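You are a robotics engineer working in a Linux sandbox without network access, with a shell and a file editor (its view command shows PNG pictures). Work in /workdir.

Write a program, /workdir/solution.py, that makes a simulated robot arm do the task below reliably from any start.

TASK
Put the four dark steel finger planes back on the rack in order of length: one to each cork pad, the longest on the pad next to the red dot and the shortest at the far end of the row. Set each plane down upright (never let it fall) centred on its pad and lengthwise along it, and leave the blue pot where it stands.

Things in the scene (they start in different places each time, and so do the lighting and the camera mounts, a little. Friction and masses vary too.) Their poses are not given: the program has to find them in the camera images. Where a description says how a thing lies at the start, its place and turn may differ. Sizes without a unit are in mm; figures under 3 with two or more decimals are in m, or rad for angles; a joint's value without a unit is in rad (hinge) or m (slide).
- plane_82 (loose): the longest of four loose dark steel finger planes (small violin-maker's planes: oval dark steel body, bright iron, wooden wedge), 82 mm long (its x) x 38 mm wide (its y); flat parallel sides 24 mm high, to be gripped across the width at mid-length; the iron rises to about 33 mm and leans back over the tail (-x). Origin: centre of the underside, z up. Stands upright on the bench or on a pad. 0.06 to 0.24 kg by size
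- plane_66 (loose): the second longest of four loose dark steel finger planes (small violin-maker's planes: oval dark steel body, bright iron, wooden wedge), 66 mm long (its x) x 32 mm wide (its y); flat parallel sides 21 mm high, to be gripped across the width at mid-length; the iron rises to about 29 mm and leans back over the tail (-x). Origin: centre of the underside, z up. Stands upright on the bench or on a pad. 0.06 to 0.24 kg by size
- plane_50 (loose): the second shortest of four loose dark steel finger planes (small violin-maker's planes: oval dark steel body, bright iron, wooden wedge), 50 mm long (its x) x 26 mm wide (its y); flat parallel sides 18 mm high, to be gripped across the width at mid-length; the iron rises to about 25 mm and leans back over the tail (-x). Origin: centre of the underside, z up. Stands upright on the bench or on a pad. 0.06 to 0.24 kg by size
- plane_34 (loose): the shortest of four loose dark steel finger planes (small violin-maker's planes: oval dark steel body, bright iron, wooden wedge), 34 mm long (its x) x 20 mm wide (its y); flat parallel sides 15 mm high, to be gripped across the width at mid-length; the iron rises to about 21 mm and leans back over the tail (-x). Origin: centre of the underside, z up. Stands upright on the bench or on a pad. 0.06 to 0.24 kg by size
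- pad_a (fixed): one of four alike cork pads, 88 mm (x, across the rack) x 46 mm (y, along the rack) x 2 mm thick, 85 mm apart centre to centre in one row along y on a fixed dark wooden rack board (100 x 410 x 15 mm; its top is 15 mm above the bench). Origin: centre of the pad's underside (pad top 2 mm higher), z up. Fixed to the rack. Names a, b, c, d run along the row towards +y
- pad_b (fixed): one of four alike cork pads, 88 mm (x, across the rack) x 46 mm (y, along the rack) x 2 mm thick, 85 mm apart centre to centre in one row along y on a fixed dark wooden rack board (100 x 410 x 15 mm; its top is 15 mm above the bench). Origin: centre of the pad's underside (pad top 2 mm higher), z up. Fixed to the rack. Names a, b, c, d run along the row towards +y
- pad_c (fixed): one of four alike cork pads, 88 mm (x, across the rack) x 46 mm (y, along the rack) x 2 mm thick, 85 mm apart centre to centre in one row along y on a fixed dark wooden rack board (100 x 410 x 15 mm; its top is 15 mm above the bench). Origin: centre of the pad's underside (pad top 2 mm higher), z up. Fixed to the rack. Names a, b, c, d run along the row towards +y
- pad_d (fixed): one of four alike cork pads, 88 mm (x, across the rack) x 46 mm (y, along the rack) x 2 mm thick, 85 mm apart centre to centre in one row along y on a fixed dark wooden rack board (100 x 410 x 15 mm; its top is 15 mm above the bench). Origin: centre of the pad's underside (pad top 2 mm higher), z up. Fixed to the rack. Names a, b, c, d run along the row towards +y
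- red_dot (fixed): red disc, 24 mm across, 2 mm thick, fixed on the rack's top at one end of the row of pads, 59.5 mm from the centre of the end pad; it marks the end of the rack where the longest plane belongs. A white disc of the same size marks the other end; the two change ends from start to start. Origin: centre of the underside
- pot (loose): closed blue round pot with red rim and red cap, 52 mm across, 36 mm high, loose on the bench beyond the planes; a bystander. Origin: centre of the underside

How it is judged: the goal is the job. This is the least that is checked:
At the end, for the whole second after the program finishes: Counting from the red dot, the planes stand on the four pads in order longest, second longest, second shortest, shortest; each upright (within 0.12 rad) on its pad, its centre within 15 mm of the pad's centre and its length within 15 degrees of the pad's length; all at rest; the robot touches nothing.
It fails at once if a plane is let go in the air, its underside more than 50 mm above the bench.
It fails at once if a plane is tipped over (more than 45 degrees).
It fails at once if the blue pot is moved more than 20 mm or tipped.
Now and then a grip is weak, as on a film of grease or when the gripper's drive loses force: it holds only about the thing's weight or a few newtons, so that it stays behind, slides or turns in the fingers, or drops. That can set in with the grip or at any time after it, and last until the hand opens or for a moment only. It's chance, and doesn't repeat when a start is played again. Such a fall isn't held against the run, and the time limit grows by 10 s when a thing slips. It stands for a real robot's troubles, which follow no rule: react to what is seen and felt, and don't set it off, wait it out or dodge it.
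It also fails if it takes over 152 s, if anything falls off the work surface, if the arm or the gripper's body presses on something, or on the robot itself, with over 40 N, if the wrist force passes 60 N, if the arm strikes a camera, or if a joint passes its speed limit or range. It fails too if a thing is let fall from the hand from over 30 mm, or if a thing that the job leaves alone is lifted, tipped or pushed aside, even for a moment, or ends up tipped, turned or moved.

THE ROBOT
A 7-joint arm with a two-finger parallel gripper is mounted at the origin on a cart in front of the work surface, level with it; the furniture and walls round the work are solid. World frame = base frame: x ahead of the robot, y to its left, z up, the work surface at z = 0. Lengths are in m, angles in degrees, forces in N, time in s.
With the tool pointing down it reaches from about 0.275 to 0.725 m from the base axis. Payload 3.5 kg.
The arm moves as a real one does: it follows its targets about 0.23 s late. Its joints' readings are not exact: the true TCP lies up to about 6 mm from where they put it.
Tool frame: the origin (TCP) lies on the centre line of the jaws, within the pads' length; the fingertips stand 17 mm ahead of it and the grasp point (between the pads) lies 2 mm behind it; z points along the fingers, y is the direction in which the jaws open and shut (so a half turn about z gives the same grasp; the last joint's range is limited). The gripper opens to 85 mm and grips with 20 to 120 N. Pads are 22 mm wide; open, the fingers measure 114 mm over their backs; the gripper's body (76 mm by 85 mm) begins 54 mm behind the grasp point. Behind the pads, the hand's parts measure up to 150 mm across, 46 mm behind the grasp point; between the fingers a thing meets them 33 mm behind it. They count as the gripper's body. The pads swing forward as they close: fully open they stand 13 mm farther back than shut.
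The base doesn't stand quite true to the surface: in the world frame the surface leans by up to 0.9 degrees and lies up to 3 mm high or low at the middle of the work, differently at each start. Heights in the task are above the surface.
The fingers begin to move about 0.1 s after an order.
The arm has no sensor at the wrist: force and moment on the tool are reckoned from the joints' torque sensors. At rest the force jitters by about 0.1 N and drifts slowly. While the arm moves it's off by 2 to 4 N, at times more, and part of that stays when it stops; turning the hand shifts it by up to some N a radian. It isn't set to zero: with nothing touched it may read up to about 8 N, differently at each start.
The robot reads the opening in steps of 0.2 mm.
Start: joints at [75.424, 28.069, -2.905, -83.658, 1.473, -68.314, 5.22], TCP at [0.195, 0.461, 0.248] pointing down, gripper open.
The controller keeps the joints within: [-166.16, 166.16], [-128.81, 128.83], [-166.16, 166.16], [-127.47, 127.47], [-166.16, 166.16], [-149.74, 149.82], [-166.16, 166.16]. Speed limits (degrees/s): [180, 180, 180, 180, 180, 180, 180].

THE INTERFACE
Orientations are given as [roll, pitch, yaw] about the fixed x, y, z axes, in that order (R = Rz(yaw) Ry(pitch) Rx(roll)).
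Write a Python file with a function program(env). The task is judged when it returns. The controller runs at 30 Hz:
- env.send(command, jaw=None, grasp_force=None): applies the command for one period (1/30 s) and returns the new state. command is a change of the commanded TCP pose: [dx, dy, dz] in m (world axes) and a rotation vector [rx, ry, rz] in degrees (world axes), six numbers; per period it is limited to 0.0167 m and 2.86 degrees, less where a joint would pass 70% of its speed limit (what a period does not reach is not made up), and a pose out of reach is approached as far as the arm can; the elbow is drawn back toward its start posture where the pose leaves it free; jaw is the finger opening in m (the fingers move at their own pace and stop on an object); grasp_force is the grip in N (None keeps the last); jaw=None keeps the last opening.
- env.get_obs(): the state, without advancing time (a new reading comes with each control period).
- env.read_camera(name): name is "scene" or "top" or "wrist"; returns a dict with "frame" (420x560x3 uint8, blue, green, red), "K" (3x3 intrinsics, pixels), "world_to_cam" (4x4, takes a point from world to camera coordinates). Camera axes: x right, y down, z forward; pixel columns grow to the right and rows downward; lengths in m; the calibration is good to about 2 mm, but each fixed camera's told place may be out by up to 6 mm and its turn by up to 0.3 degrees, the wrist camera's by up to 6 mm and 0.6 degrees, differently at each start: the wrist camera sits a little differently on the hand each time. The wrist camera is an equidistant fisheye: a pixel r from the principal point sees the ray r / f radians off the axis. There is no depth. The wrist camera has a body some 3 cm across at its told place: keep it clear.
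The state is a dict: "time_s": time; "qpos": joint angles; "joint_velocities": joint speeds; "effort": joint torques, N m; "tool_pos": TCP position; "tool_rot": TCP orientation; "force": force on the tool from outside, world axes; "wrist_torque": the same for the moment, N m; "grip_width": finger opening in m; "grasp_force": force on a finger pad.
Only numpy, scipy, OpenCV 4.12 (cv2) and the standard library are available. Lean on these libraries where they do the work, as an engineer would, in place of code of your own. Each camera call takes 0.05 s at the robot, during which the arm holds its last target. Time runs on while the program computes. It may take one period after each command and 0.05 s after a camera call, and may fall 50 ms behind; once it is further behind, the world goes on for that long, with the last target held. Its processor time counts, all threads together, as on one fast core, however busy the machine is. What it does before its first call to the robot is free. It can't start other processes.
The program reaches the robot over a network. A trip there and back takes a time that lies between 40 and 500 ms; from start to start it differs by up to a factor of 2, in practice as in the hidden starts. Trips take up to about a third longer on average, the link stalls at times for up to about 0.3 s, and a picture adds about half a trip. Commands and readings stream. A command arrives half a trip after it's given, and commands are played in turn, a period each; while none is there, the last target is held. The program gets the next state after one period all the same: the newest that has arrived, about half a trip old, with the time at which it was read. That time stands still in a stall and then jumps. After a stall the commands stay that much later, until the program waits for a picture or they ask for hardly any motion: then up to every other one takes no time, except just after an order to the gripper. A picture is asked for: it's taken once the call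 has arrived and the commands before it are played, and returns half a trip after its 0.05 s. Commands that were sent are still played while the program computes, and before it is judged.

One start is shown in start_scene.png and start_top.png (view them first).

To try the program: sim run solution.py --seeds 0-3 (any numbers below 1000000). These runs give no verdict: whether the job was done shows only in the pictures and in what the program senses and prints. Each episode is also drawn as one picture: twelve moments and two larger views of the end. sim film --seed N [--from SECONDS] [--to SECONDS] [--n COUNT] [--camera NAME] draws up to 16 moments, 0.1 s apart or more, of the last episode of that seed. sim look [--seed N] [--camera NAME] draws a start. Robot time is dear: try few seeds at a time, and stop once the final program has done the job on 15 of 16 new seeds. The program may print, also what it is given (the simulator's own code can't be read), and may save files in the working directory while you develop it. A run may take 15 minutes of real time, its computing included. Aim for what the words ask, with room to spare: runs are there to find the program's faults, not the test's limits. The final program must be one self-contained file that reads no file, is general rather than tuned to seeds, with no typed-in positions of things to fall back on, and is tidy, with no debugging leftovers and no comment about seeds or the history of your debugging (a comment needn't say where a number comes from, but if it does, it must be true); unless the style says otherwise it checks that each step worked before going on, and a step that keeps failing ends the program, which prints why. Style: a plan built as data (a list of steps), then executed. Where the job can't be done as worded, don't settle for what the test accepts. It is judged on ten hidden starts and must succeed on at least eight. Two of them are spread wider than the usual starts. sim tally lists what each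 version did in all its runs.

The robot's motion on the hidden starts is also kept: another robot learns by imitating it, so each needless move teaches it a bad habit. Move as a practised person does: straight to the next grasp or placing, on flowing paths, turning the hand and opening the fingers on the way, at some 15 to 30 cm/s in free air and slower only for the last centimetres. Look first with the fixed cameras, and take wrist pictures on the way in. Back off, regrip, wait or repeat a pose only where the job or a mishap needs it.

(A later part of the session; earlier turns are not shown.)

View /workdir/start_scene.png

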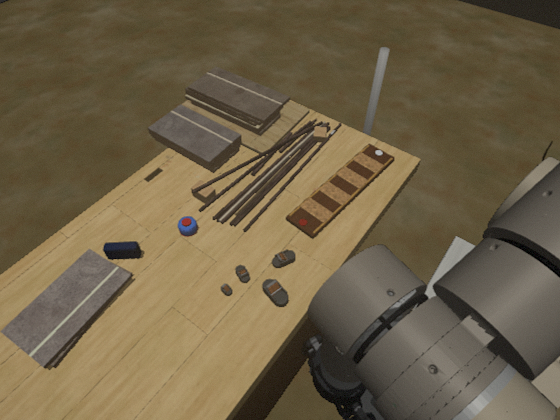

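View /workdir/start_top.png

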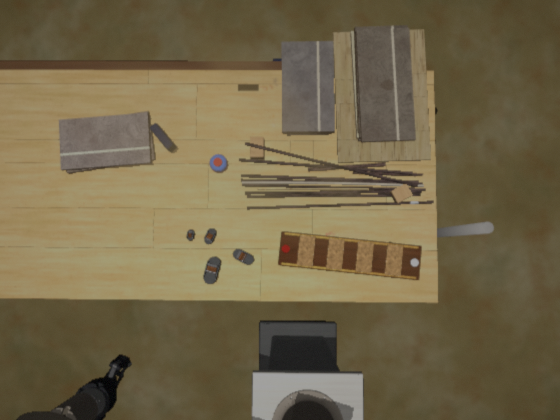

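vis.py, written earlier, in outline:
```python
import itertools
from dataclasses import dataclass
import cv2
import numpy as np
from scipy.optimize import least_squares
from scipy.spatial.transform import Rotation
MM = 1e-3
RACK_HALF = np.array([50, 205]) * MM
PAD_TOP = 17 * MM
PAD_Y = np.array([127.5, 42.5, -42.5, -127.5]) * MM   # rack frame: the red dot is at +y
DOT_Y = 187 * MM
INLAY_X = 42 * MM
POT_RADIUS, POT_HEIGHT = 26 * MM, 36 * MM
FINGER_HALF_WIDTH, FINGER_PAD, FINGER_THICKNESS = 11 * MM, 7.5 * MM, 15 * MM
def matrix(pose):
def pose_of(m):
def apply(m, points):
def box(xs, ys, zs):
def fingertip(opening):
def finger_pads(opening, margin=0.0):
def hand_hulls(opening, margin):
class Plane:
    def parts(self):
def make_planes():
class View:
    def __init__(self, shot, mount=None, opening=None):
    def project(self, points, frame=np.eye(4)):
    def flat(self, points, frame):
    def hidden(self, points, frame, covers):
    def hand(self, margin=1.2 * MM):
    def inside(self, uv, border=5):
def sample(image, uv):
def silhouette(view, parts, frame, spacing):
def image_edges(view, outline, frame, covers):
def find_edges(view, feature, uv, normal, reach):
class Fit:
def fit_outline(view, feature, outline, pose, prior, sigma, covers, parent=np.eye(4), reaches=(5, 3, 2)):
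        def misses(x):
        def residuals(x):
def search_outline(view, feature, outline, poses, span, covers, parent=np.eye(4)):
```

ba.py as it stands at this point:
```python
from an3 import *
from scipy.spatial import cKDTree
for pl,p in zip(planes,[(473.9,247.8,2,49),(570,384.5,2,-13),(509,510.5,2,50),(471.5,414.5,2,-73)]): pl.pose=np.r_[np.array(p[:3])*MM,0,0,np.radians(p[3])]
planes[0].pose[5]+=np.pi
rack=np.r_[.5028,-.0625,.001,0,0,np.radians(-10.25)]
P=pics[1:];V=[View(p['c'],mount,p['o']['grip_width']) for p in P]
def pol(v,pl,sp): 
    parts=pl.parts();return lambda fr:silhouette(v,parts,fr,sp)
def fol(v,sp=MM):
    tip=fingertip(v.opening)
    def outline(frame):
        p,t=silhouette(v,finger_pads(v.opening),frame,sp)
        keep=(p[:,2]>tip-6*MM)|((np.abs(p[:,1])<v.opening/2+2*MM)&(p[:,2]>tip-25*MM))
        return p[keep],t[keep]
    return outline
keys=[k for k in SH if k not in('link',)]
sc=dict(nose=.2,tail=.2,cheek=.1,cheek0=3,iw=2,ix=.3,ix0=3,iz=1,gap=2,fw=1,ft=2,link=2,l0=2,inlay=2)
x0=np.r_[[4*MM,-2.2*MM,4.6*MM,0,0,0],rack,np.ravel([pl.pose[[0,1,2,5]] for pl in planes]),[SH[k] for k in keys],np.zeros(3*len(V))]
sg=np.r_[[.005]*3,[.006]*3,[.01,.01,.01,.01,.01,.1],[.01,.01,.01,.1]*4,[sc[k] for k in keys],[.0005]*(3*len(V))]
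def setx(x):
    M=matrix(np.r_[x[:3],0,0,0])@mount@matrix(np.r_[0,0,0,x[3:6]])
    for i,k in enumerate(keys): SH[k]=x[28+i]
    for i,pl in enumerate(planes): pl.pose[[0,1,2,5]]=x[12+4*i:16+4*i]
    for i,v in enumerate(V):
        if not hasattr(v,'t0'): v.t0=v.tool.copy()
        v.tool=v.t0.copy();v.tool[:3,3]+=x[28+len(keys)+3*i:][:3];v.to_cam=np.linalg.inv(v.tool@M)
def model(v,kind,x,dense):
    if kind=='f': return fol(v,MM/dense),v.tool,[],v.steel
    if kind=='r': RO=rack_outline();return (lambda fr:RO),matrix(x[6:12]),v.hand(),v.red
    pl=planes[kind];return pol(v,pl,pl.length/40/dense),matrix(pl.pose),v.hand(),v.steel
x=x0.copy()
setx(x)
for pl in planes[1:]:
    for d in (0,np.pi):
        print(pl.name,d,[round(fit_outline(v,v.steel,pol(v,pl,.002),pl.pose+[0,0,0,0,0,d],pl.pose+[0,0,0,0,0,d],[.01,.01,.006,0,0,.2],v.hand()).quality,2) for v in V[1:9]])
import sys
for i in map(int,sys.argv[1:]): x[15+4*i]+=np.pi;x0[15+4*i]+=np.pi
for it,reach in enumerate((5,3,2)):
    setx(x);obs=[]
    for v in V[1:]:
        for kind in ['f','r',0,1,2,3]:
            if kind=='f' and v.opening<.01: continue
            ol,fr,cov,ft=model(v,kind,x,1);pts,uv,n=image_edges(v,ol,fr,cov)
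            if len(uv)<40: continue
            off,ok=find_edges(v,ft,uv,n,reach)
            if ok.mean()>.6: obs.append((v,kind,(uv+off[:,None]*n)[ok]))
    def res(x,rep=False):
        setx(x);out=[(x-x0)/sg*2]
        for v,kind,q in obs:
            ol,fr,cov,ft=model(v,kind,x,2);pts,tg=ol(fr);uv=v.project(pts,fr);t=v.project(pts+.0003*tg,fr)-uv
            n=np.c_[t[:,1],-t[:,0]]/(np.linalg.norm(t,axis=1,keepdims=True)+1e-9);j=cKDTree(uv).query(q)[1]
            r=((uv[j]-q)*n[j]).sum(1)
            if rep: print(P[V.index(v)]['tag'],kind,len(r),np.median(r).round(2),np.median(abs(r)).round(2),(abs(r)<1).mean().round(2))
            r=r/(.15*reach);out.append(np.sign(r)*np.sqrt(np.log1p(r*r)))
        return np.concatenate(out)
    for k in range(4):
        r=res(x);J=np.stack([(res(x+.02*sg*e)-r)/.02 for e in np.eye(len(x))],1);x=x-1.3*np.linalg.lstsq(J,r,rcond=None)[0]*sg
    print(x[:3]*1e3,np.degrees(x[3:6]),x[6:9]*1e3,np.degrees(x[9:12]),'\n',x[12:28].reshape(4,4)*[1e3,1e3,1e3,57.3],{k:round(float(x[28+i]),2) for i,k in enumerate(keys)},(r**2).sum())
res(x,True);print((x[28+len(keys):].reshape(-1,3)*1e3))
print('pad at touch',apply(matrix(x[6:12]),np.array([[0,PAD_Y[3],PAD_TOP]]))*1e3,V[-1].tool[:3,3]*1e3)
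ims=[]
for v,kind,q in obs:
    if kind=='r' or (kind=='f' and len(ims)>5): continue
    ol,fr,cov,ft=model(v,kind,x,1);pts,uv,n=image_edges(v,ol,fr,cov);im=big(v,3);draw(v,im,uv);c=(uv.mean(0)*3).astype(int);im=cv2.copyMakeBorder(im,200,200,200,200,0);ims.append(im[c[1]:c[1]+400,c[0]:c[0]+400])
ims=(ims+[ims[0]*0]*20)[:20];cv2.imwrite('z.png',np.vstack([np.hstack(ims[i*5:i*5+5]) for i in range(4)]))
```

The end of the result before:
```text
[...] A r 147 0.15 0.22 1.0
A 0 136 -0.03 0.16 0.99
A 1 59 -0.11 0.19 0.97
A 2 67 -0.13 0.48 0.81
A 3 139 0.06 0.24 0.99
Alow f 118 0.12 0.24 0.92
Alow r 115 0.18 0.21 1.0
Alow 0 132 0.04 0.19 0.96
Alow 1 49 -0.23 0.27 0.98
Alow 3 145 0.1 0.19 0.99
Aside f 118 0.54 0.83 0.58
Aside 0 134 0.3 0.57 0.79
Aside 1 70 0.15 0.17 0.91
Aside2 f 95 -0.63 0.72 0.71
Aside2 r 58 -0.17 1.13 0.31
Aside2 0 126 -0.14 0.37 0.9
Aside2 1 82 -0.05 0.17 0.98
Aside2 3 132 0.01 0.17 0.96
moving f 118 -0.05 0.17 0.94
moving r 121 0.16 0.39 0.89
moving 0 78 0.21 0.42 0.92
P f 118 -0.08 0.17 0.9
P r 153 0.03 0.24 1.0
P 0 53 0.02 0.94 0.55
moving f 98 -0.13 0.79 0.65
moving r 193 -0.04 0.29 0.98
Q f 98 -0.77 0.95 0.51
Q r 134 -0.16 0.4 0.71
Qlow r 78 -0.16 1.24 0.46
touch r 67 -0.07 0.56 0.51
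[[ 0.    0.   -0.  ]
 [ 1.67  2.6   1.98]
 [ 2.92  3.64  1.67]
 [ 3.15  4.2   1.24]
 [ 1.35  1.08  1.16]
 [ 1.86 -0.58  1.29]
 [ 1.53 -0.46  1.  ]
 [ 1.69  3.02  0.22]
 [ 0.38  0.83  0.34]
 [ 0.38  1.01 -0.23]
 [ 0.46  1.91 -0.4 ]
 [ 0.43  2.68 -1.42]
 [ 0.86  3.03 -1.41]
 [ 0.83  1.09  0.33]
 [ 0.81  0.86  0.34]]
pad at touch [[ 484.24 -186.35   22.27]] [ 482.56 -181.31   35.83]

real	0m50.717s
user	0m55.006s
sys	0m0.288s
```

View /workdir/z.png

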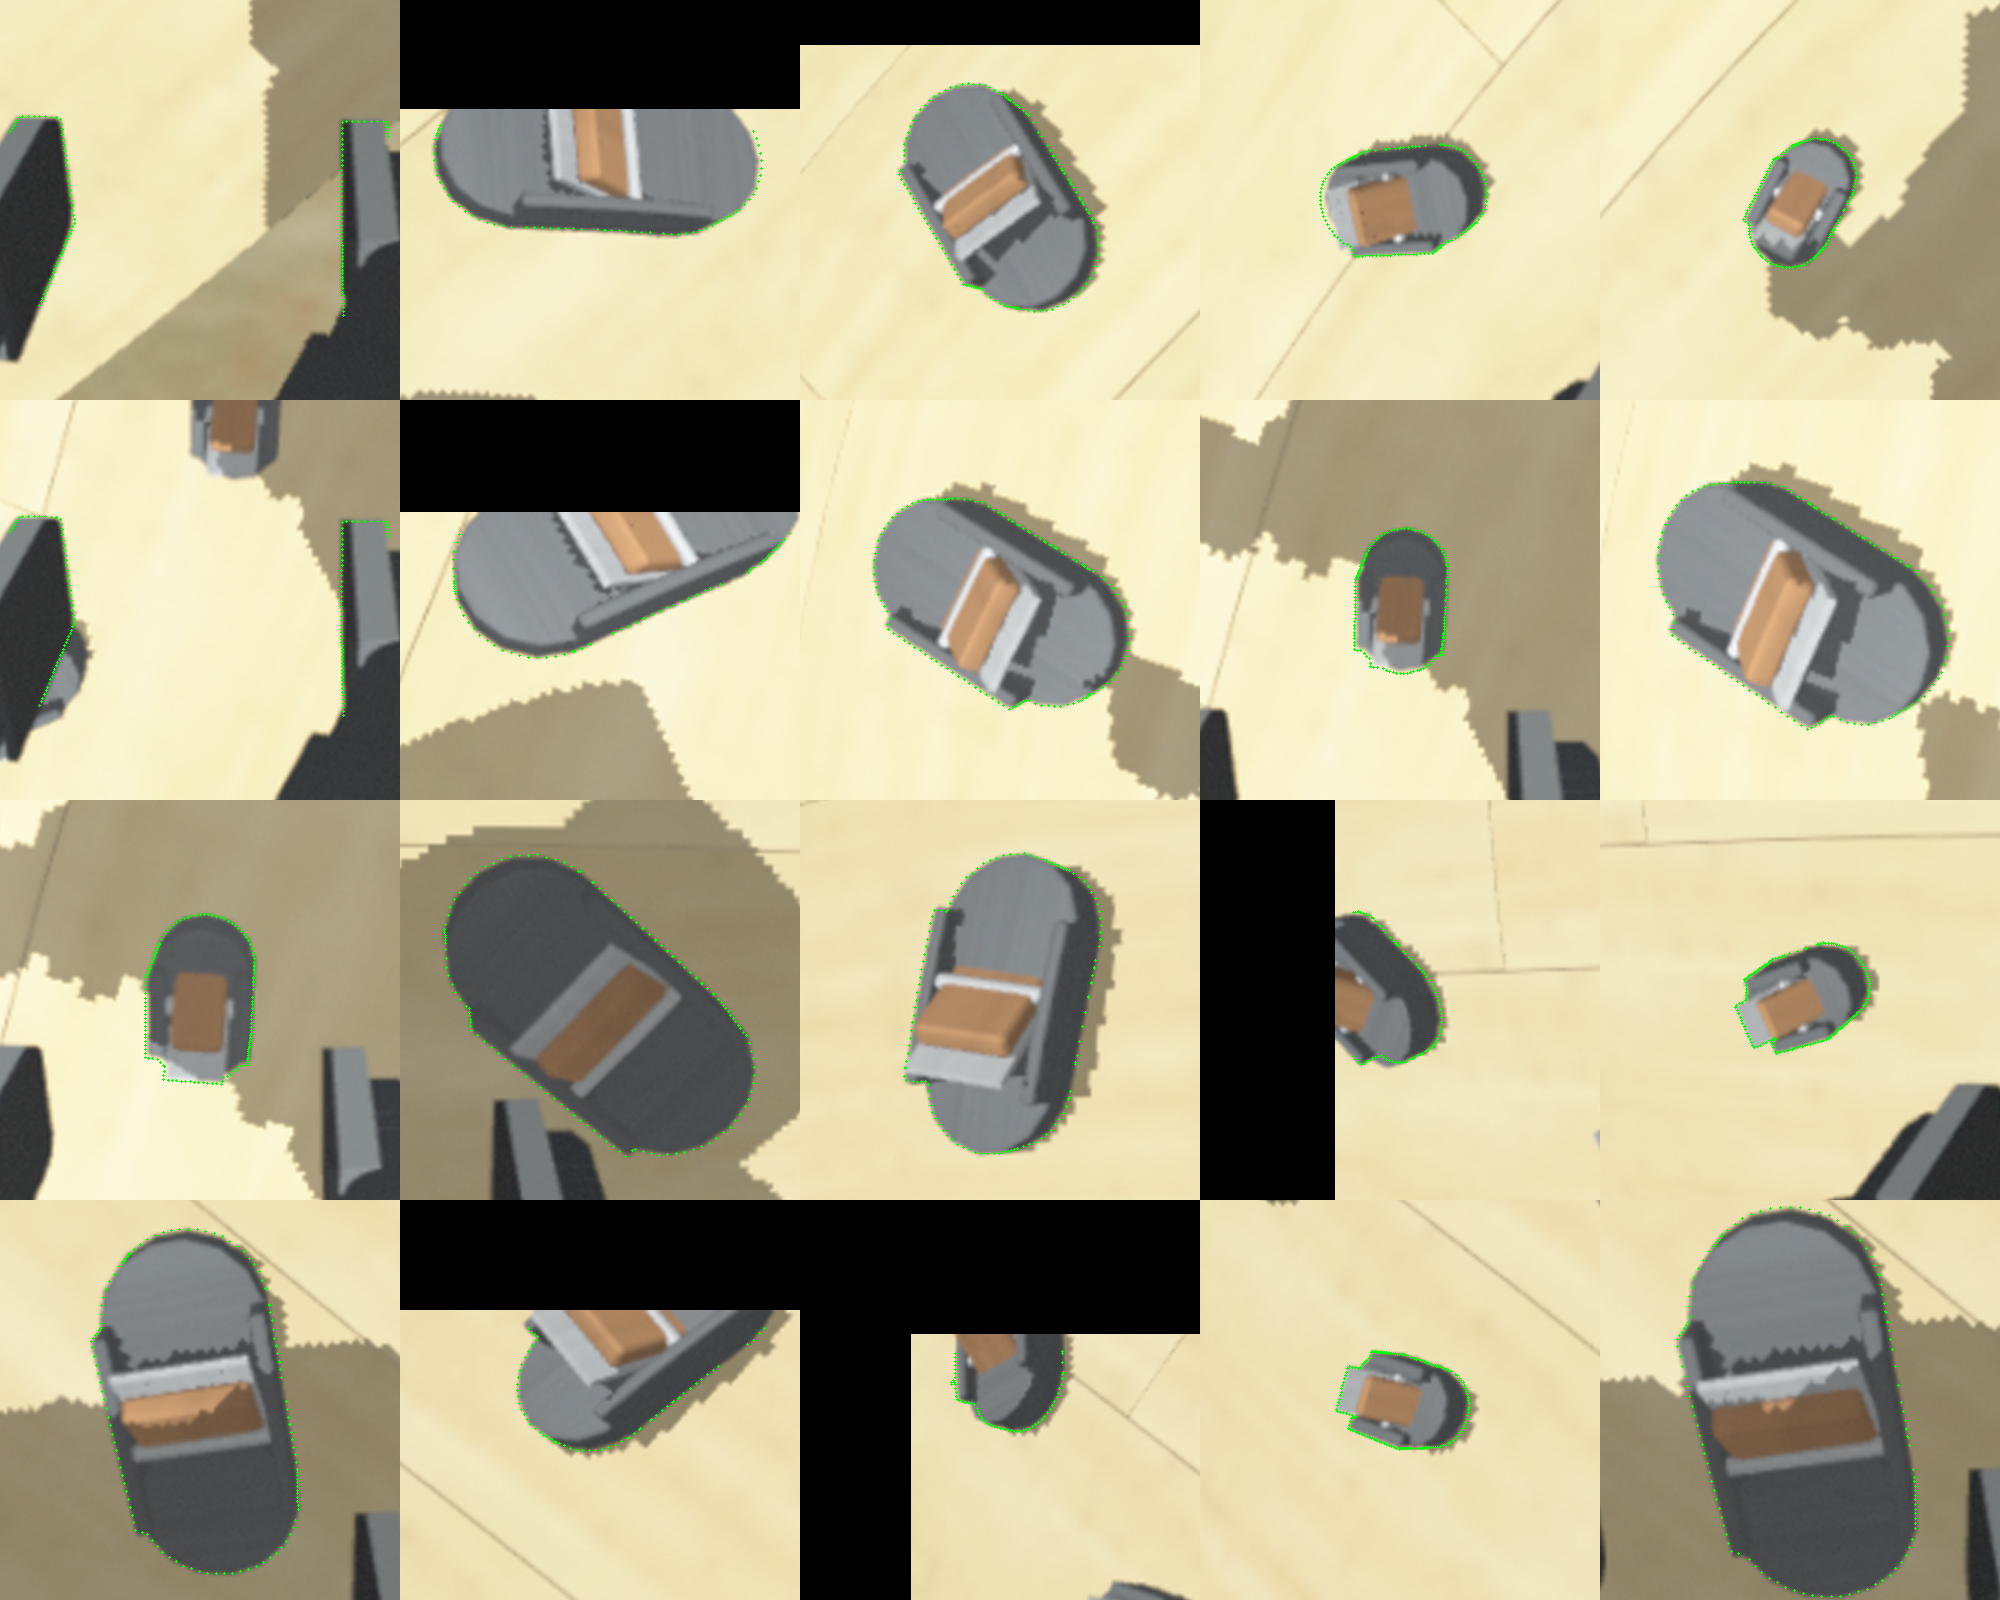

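```bash
cd /workdir; python3 - <<'E'
s=open('ba.py').read()
s=s.replace("r=r/(.15*reach);out.append(np.sign(r)*np.sqrt(np.log1p(r*r)))","out.append(r/(.15*reach))")
s=s.replace("out=[(x-x0)/sg*2]","out=[(x-x0)/sg*3,[(apply(matrix(x[6:12]),np.array([[0,PAD_Y[3],PAD_TOP]]))[0,2]+.017-V[-1].tool[2,3])/TS]]")
s=s.replace("x=x-1.3*np.linalg.lstsq(J,r,rcond=None)[0]*sg","w=1/np.sqrt(1+r*r);w[:len(x)+1]=1;bad=(np.abs(J)>200).any(1);bad[:len(x)+1]=False;w[bad]=0;x=x-np.linalg.lstsq(J*w[:,None],r*w,rcond=None)[0]*sg")
s=s.replace("res(x+.02*sg*e)-r)/.02","res(x+.0005*sg*e)-r)/.0005").replace("import sys","import sys,os;TS=float(os.environ.get('TS',1))")
s=s.replace("    def res(x,rep=False):","    JJ={}\n    def res(x,rep=False):")
s=s.replace("(r**2).sum())","np.log1p(r**2).mean())").replace("(5,3,2)","(5,3,2,2)")
open('ba.py','w').write(s)
E
(TS=1 python3 ba.py 2 > b1.txt &  TS=0.00005 python3 ba.py 2 > b2.txt; wait); tail -n +7 b1.txt; grep -B5 -A0 nose b2.txt | tail -6; tail -1 b2.txt
```

```text
[ 4.02 -2.8   4.79] [-0.09  0.3   0.2 ] [502.73 -62.58   0.22] [  0.33  -0.03 -10.18] 
 [[473.53 247.49   2.11 228.87]
 [569.04 383.57   4.13 -13.05]
 [508.36 508.7    5.09 229.37]
 [471.45 413.16   4.18 -73.87]] {'nose': 0.71, 'tail': 0.52, 'cheek': 0.61, 'cheek0': -1.45, 'iw': 4.55, 'ix': 0.72, 'ix0': -1.06, 'iz': -0.06, 'gap': -0.07, 'fw': 10.12, 'ft': 7.04, 'l0': 6.02, 'inlay': 41.15} 0.31603576898387786
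[ 3.99 -3.21  4.58] [-0.09  0.45  0.2 ] [502.78 -62.7    0.73] [  0.36  -0.16 -10.19] 
 [[473.46 247.23   2.25 228.88]
 [568.95 383.52   4.01 -13.06]
 [508.09 508.84   4.53 229.17]
 [471.24 413.22   3.58 -73.62]] {'nose': 0.71, 'tail': 0.52, 'cheek': 0.61, 'cheek0': -1.52, 'iw': 4.42, 'ix': 0.78, 'ix0': -1.7, 'iz': -0.17, 'gap': -0.08, 'fw': 10.03, 'ft': 6.92, 'l0': 5.89, 'inlay': 41.11} 0.4492626287716036
[ 3.92 -3.45  4.56] [-0.05  0.53  0.2 ] [502.9  -62.79   0.94] [  0.37  -0.29 -10.2 ] 
 [[473.45 247.05   2.11 228.93]
 [568.96 383.47   3.78 -13.03]
 [508.01 508.81   4.23 229.11]
 [471.21 413.09   3.38 -73.59]] {'nose': 0.71, 'tail': 0.52, 'cheek': 0.62, 'cheek0': -1.72, 'iw': 4.41, 'ix': 0.76, 'ix0': -1.5, 'iz': -0.16, 'gap': -0.09, 'fw': 10.02, 'ft': 6.86, 'l0': 6.05, 'inlay': 41.08} 0.6518280112167156
[ 3.94 -3.61  4.48] [-0.05  0.59  0.21] [502.96 -62.94   1.22] [  0.33  -0.32 -10.19] 
 [[473.42 246.96   2.07 228.96]
 [568.96 383.47   3.64 -13.11]
 [507.93 508.82   4.04 229.21]
 [471.16 413.06   3.26 -73.56]] {'nose': 0.72, 'tail': 0.52, 'cheek': 0.62, 'cheek0': -1.89, 'iw': 4.38, 'ix': 0.76, 'ix0': -1.37, 'iz': -0.25, 'gap': -0.09, 'fw': 10.0, 'ft': 6.83, 'l0': 6.02, 'inlay': 41.06} 0.625200007511774
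moving f 116 0.1 0.16 0.95
moving 0 64 -0.07 0.22 1.0
moving 1 142 0.11 0.18 0.98
moving 2 124 -0.01 0.27 0.98
moving 3 142 -0.1 0.27 0.9
B f 94 0.13 0.22 0.93
B 0 74 -0.14 0.21 0.99
B 1 117 0.14 0.23 0.99
B 3 141 0.13 0.2 0.99
Blow f 116 0.11 0.19 0.95
Blow 0 51 -0.19 0.27 1.0
Blow 1 134 0.1 0.22 0.99
Blow 3 136 0.1 0.19 0.96
moving f 116 0.0 0.09 0.95
moving r 43 0.11 0.34 1.0
moving 0 128 0.02 0.11 1.0
moving 1 137 -0.03 0.18 0.97
moving 2 81 -0.05 0.25 1.0
moving 3 144 0.05 0.13 0.97
A f 116 -0.02 0.14 0.95
A r 135 0.16 0.23 1.0
A 0 129 -0.06 0.13 0.98
A 1 62 0.04 0.17 0.97
A 2 64 -0.03 0.17 0.97
A 3 146 0.03 0.17 0.99
Alow f 116 -0.02 0.15 0.96
Alow r 110 0.13 0.23 1.0
Alow 0 126 -0.04 0.11 0.98
Alow 3 143 0.05 0.12 0.95
Aside f 116 -0.2 0.24 0.93
Aside 0 137 0.06 0.17 0.99
Aside 1 75 0.11 0.2 0.97
Aside2 f 96 -0.15 0.25 0.96
Aside2 r 58 -0.01 0.45 0.93
Aside2 0 122 -0.23 0.25 0.89
Aside2 1 81 0.05 0.21 0.99
Aside2 3 134 0.03 0.13 0.96
moving f 116 0.07 0.17 0.95
moving r 118 -0.02 0.16 0.96
moving 0 100 0.06 0.24 1.0
P f 116 0.0 0.14 0.92
P r 151 0.01 0.13 0.99
P 0 50 0.07 0.21 0.96
moving f 96 0.0 0.39 0.96
moving r 194 0.02 0.11 0.99
Q f 96 -0.02 0.25 0.95
Q r 135 0.02 0.21 1.0
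Qlow r 91 0.0 0.21 0.98
touch r 82 -0.07 0.15 0.85
[[-0.   -0.    0.  ]
 [-0.21 -0.41  0.54]
 [ 0.05 -0.19  0.23]
 [ 0.02  0.02  0.12]
 [ 0.29 -0.24  0.13]
 [-0.02 -0.17  0.3 ]
 [-0.   -0.15 -0.  ]
 [-0.13 -0.56 -0.23]
 [-0.54 -0.78 -0.21]
 [-0.4  -0.72 -0.28]
 [-0.3  -0.36 -0.39]
 [-0.41  0.36 -0.67]
 [-0.08  1.22 -0.2 ]
 [ 0.05  1.08 -0.18]
 [ 0.08  0.88 -0.08]]
pad at touch [[ 480.3  -188.51   17.48]] [ 481.83 -181.3    35.4 ]
 [471.31 413.05   3.64 -73.58]] {'nose': 0.72, 'tail': 0.52, 'cheek': 0.63, 'cheek0': -1.96, 'iw': 4.39, 'ix': 0.77, 'ix0': -1.59, 'iz': -0.17, 'gap': -0.04, 'fw': 9.98, 'ft': 6.95, 'l0': 5.62, 'inlay': 41.05} 0.6192117348667326
[ 4.09 -3.71  4.  ] [-0.05  0.65  0.23] [503.13 -63.15   1.91] [  0.28  -0.34 -10.2 ] 
 [[473.58 246.85   2.53 228.92]
 [569.11 383.41   3.95 -13.14]
 [508.07 508.82   4.3  229.28]
 [471.29 413.01   3.61 -73.51]] {'nose': 0.72, 'tail': 0.52, 'cheek': 0.63, 'cheek0': -2.1, 'iw': 4.38, 'ix': 0.76, 'ix0': -1.31, 'iz': -0.28, 'gap': -0.04, 'fw': 9.98, 'ft': 6.91, 'l0': 5.68, 'inlay': 41.04} 0.605071074221196
pad at touch [[ 480.45 -188.7    18.28]] [ 481.76 -181.02   35.34]
```

```bash
cd /workdir; cat > kin.py <<'E'
import pickle,numpy as np
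from scipy.optimize import least_squares
from scipy.spatial.transform import Rotation as R
np.set_printoptions(suppress=True,precision=4,linewidth=160)
log,pics=pickle.load(open('data/p1.pkl','rb'))
q=np.radians([l[2]['qpos'] for l in log]);p=np.array([l[2]['tool_pos'] for l in log]);rot=R.from_euler('xyz',[l[2]['tool_rot'] for l in log],degrees=True)
import itertools
def fk(x,sg):
    M=R.identity(len(q));P=np.zeros((len(q),3))+[0,0,x[0]]
    off={2:[x[1],0,x[2]],3:[x[3],0,x[4]],6:[0,0,x[5]],5:[x[6],0,0]}
    for i in range(7):
        M=M*R.from_rotvec(np.outer(sg[i]*q[:,i],[0,0,1] if i%2==0 else [0,1,0]))
        if i in off:P=P+M.apply(off[i])
    return P,M
for s in itertools.product([1,-1],repeat=4):
    sg=[1,1,s[0],s[1],s[2],s[3],1]
    r=least_squares(lambda x:(fk(x,sg)[0]-p).ravel(),[.3,0,.4,0,.4,.25,0])
    if r.cost<1e-2:print(sg,r.x,np.abs(r.fun).max())
print(np.abs([l[2]['joint_velocities'] for l in log]).max(0))
E
python3 kin.py
cat > top.py <<'E'
from vis import *
import pickle,time
c0=pickle.load(open('data/s0.pkl','rb'))['top']
out=[]
for s in (11,15,20,23,25,29,37,44):
    c=dict(c0,frame=cv2.imread(f'looks/t{s}.png'));v=View(c)
    cr=lambda a:a[150:310,110:290]
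    g=lambda a,lo,hi:cv2.cvtColor(((cr(a)-lo)/(hi-lo)*255).clip(0,255).astype('u1'),8)
    st=v.steel-cv2.medianBlur((v.steel*100+128).clip(0,255).astype('u1'),41).astype('f4')/100+1.28
    out.append(np.vstack([cr(c['frame']),g(st,-.1,.5),g(v.red,-.1,.5)]))
cv2.imwrite('z.png',cv2.resize(np.vstack([np.hstack(out[:4]),np.hstack(out[4:])]),None,fx=2.2,fy=2.2,interpolation=cv2.INTER_CUBIC))
E
python3 top.py
```

View /workdir/z.png

```text
[23.2938 18.2715 12.8721 33.9924 12.1701 20.6056 69.8032]
```

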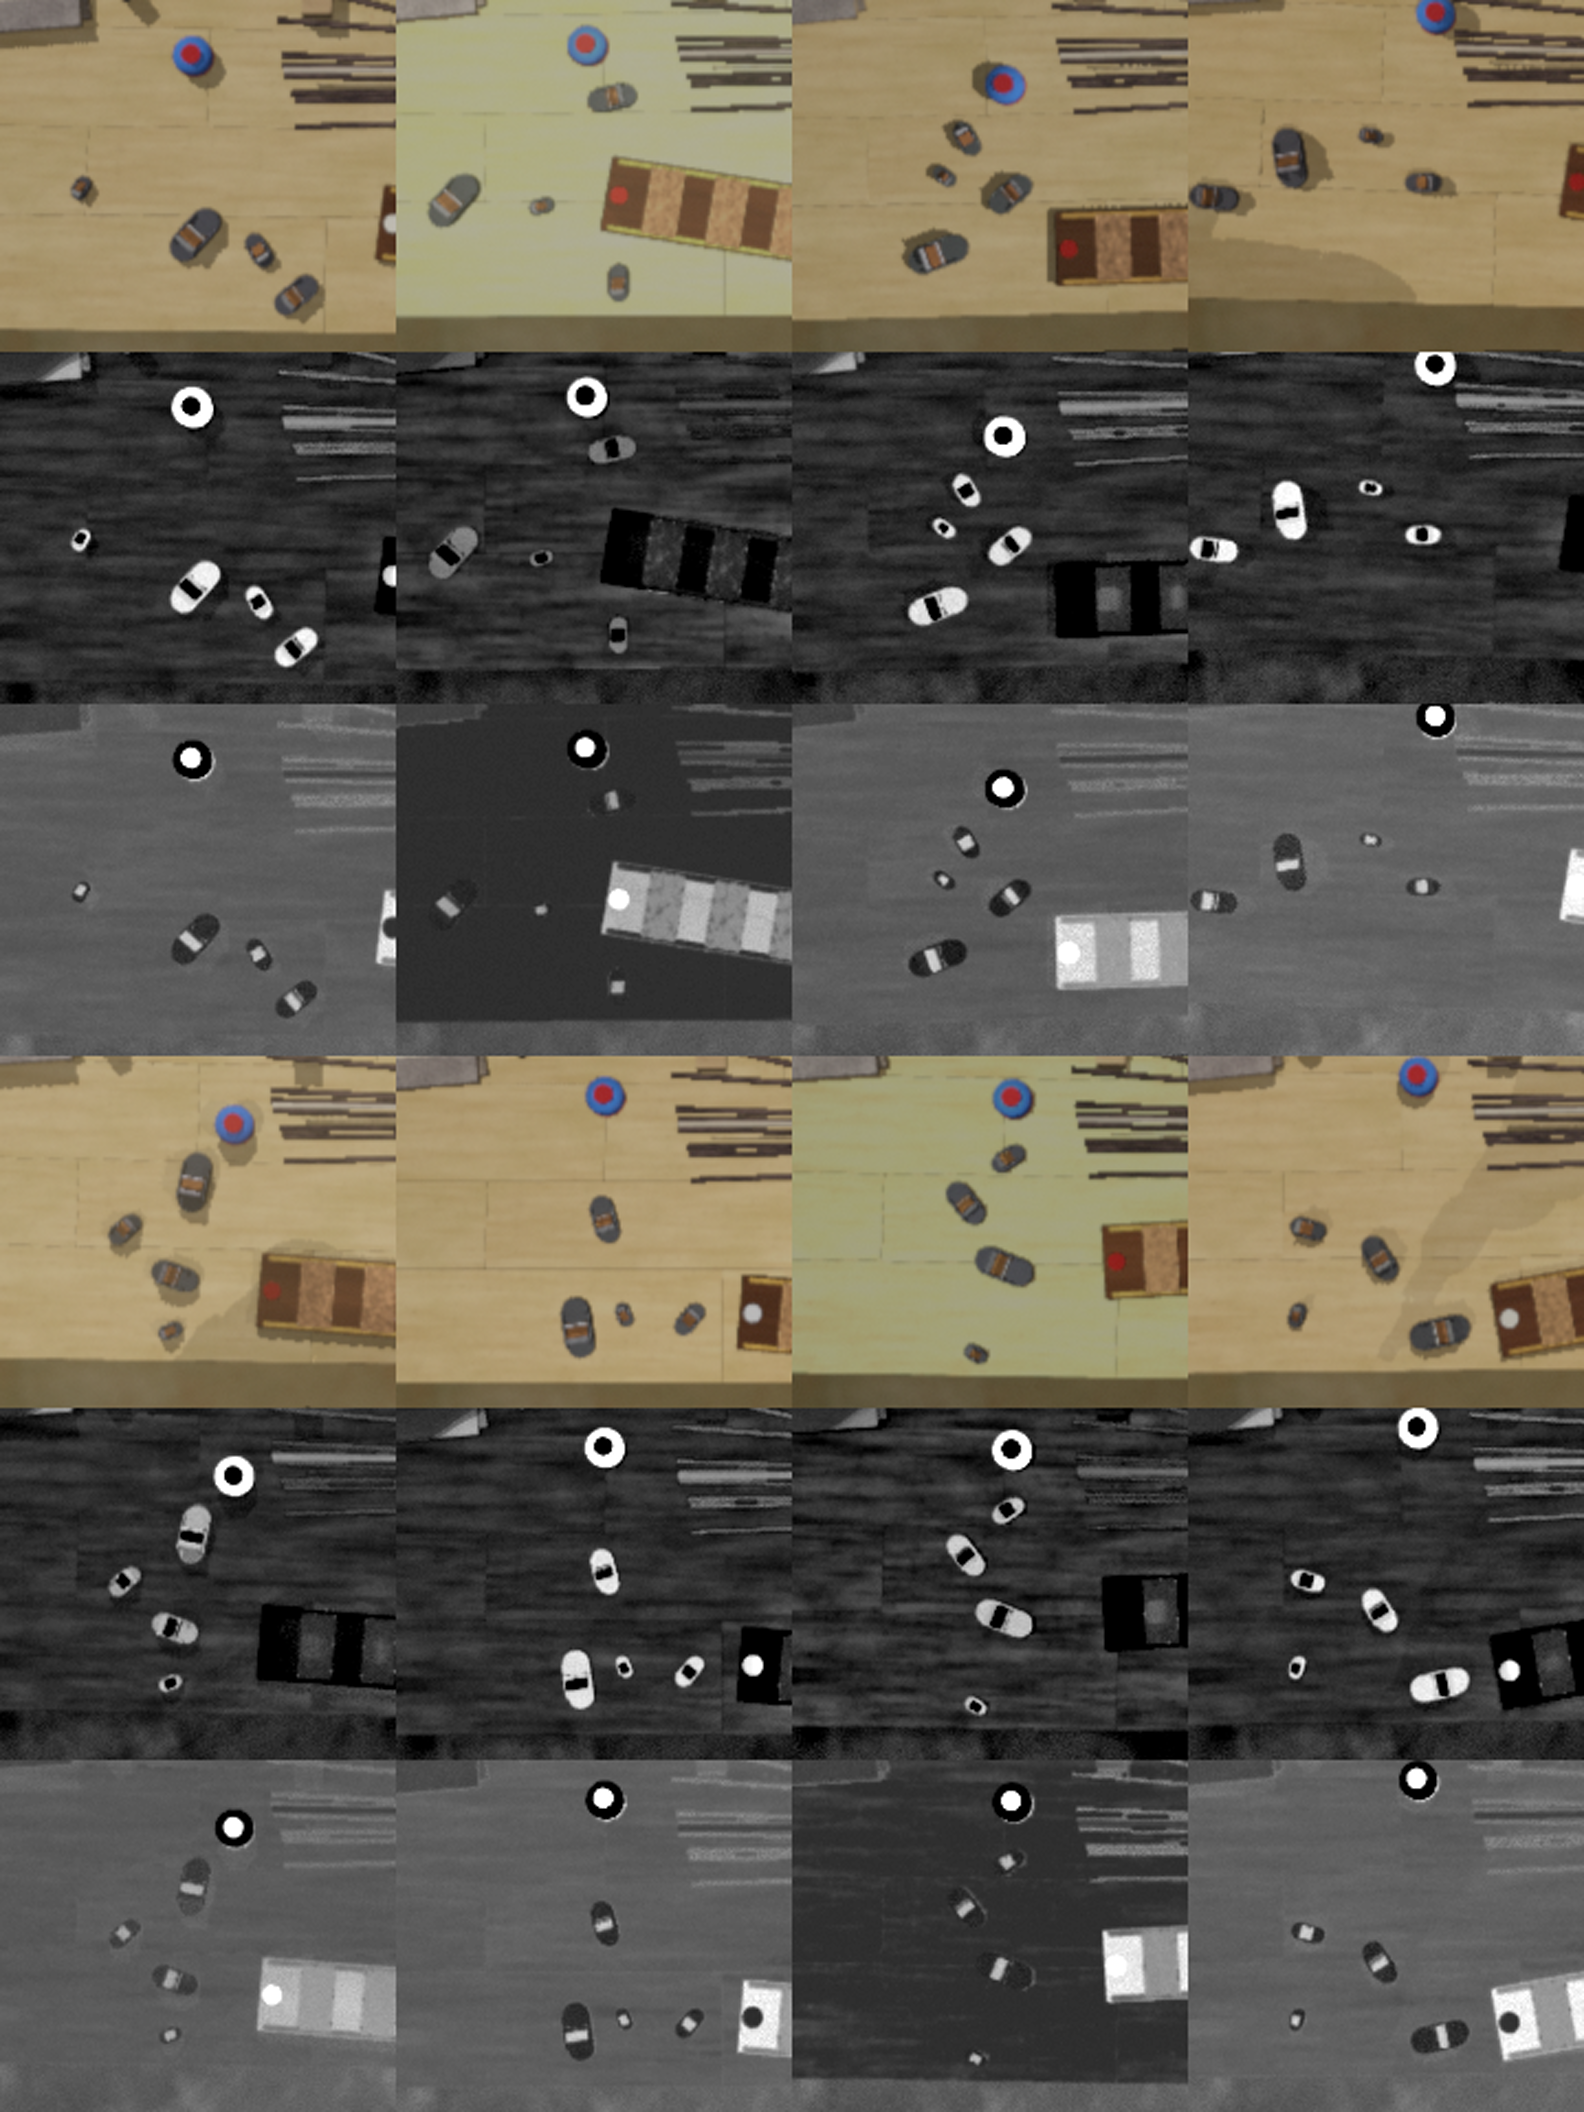

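```bash
cd /workdir; cat >> kin.py <<'E'
def fk2(x,sg):
    M=R.identity(len(q));P=np.zeros((len(q),3))+x[:3]
    for i in range(7):
        M=M*R.from_rotvec(np.outer(sg[i]*q[:,i],[0,0,1] if i%2==0 else [0,1,0]))
        P=P+M.apply(x[3+3*i:6+3*i])
    return P,M
for s in itertools.product([1,-1],repeat=6):
    sg=[1,*s]
    M=fk2(np.zeros(24),sg)[1];D=M.inv()*rot;e=(D*D[0].inv()).magnitude().max()
    if e<.05:
        r=least_squares(lambda x:np.r_[(fk2(x,sg)[0]-p).ravel(),1e-3*x],np.zeros(24));print(sg,e,r.x.reshape(-1,3),np.abs(r.fun).max())
r=np.hypot(p[:,0],p[:,1]);A=np.c_[np.ones(len(r)),p[:,2],np.cos(q[:,3]),np.sin(q[:,3])];y=r*r+p[:,2]**2
c=np.linalg.lstsq(A,y,rcond=None)[0];print(c,np.abs(A@c-y).max())
E
python3 kin.py
```

```text
[23.2938 18.2715 12.8721 33.9924 12.1701 20.6056 69.8032]
[1, 1, 1, -1, 1, -1, 1] 1.0635246784174284e-15 [[ 0.     -0.      0.1722]
 [-0.      0.0597  0.1722]
 [ 0.      0.0597  0.2083]
 [-0.     -0.0497  0.2083]
 [-0.     -0.0497  0.1656]
 [ 0.     -0.038   0.1656]
 [-0.     -0.038   0.1719]
 [-0.      0.      0.1719]] 0.00020834525482632473
[1, -1, 1, 1, 1, 1, 1] 0.03713915484282661 [[ 0.0046 -0.0055 -0.4657]
 [ 0.4663  0.023  -0.4657]
 [-0.4161  0.023   0.0021]
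 [-0.0108  0.0605  0.0021]
 [-0.169   0.0607  0.0337]
 [ 0.4336 -0.111   0.0333]
 [-0.5989 -0.1114 -0.5775]
 [ 0.0085  0.0061 -0.5773]] 0.01227396693729288
[ 0.2451 -0.013   0.2401 -0.0425] 0.030076256302696225
```

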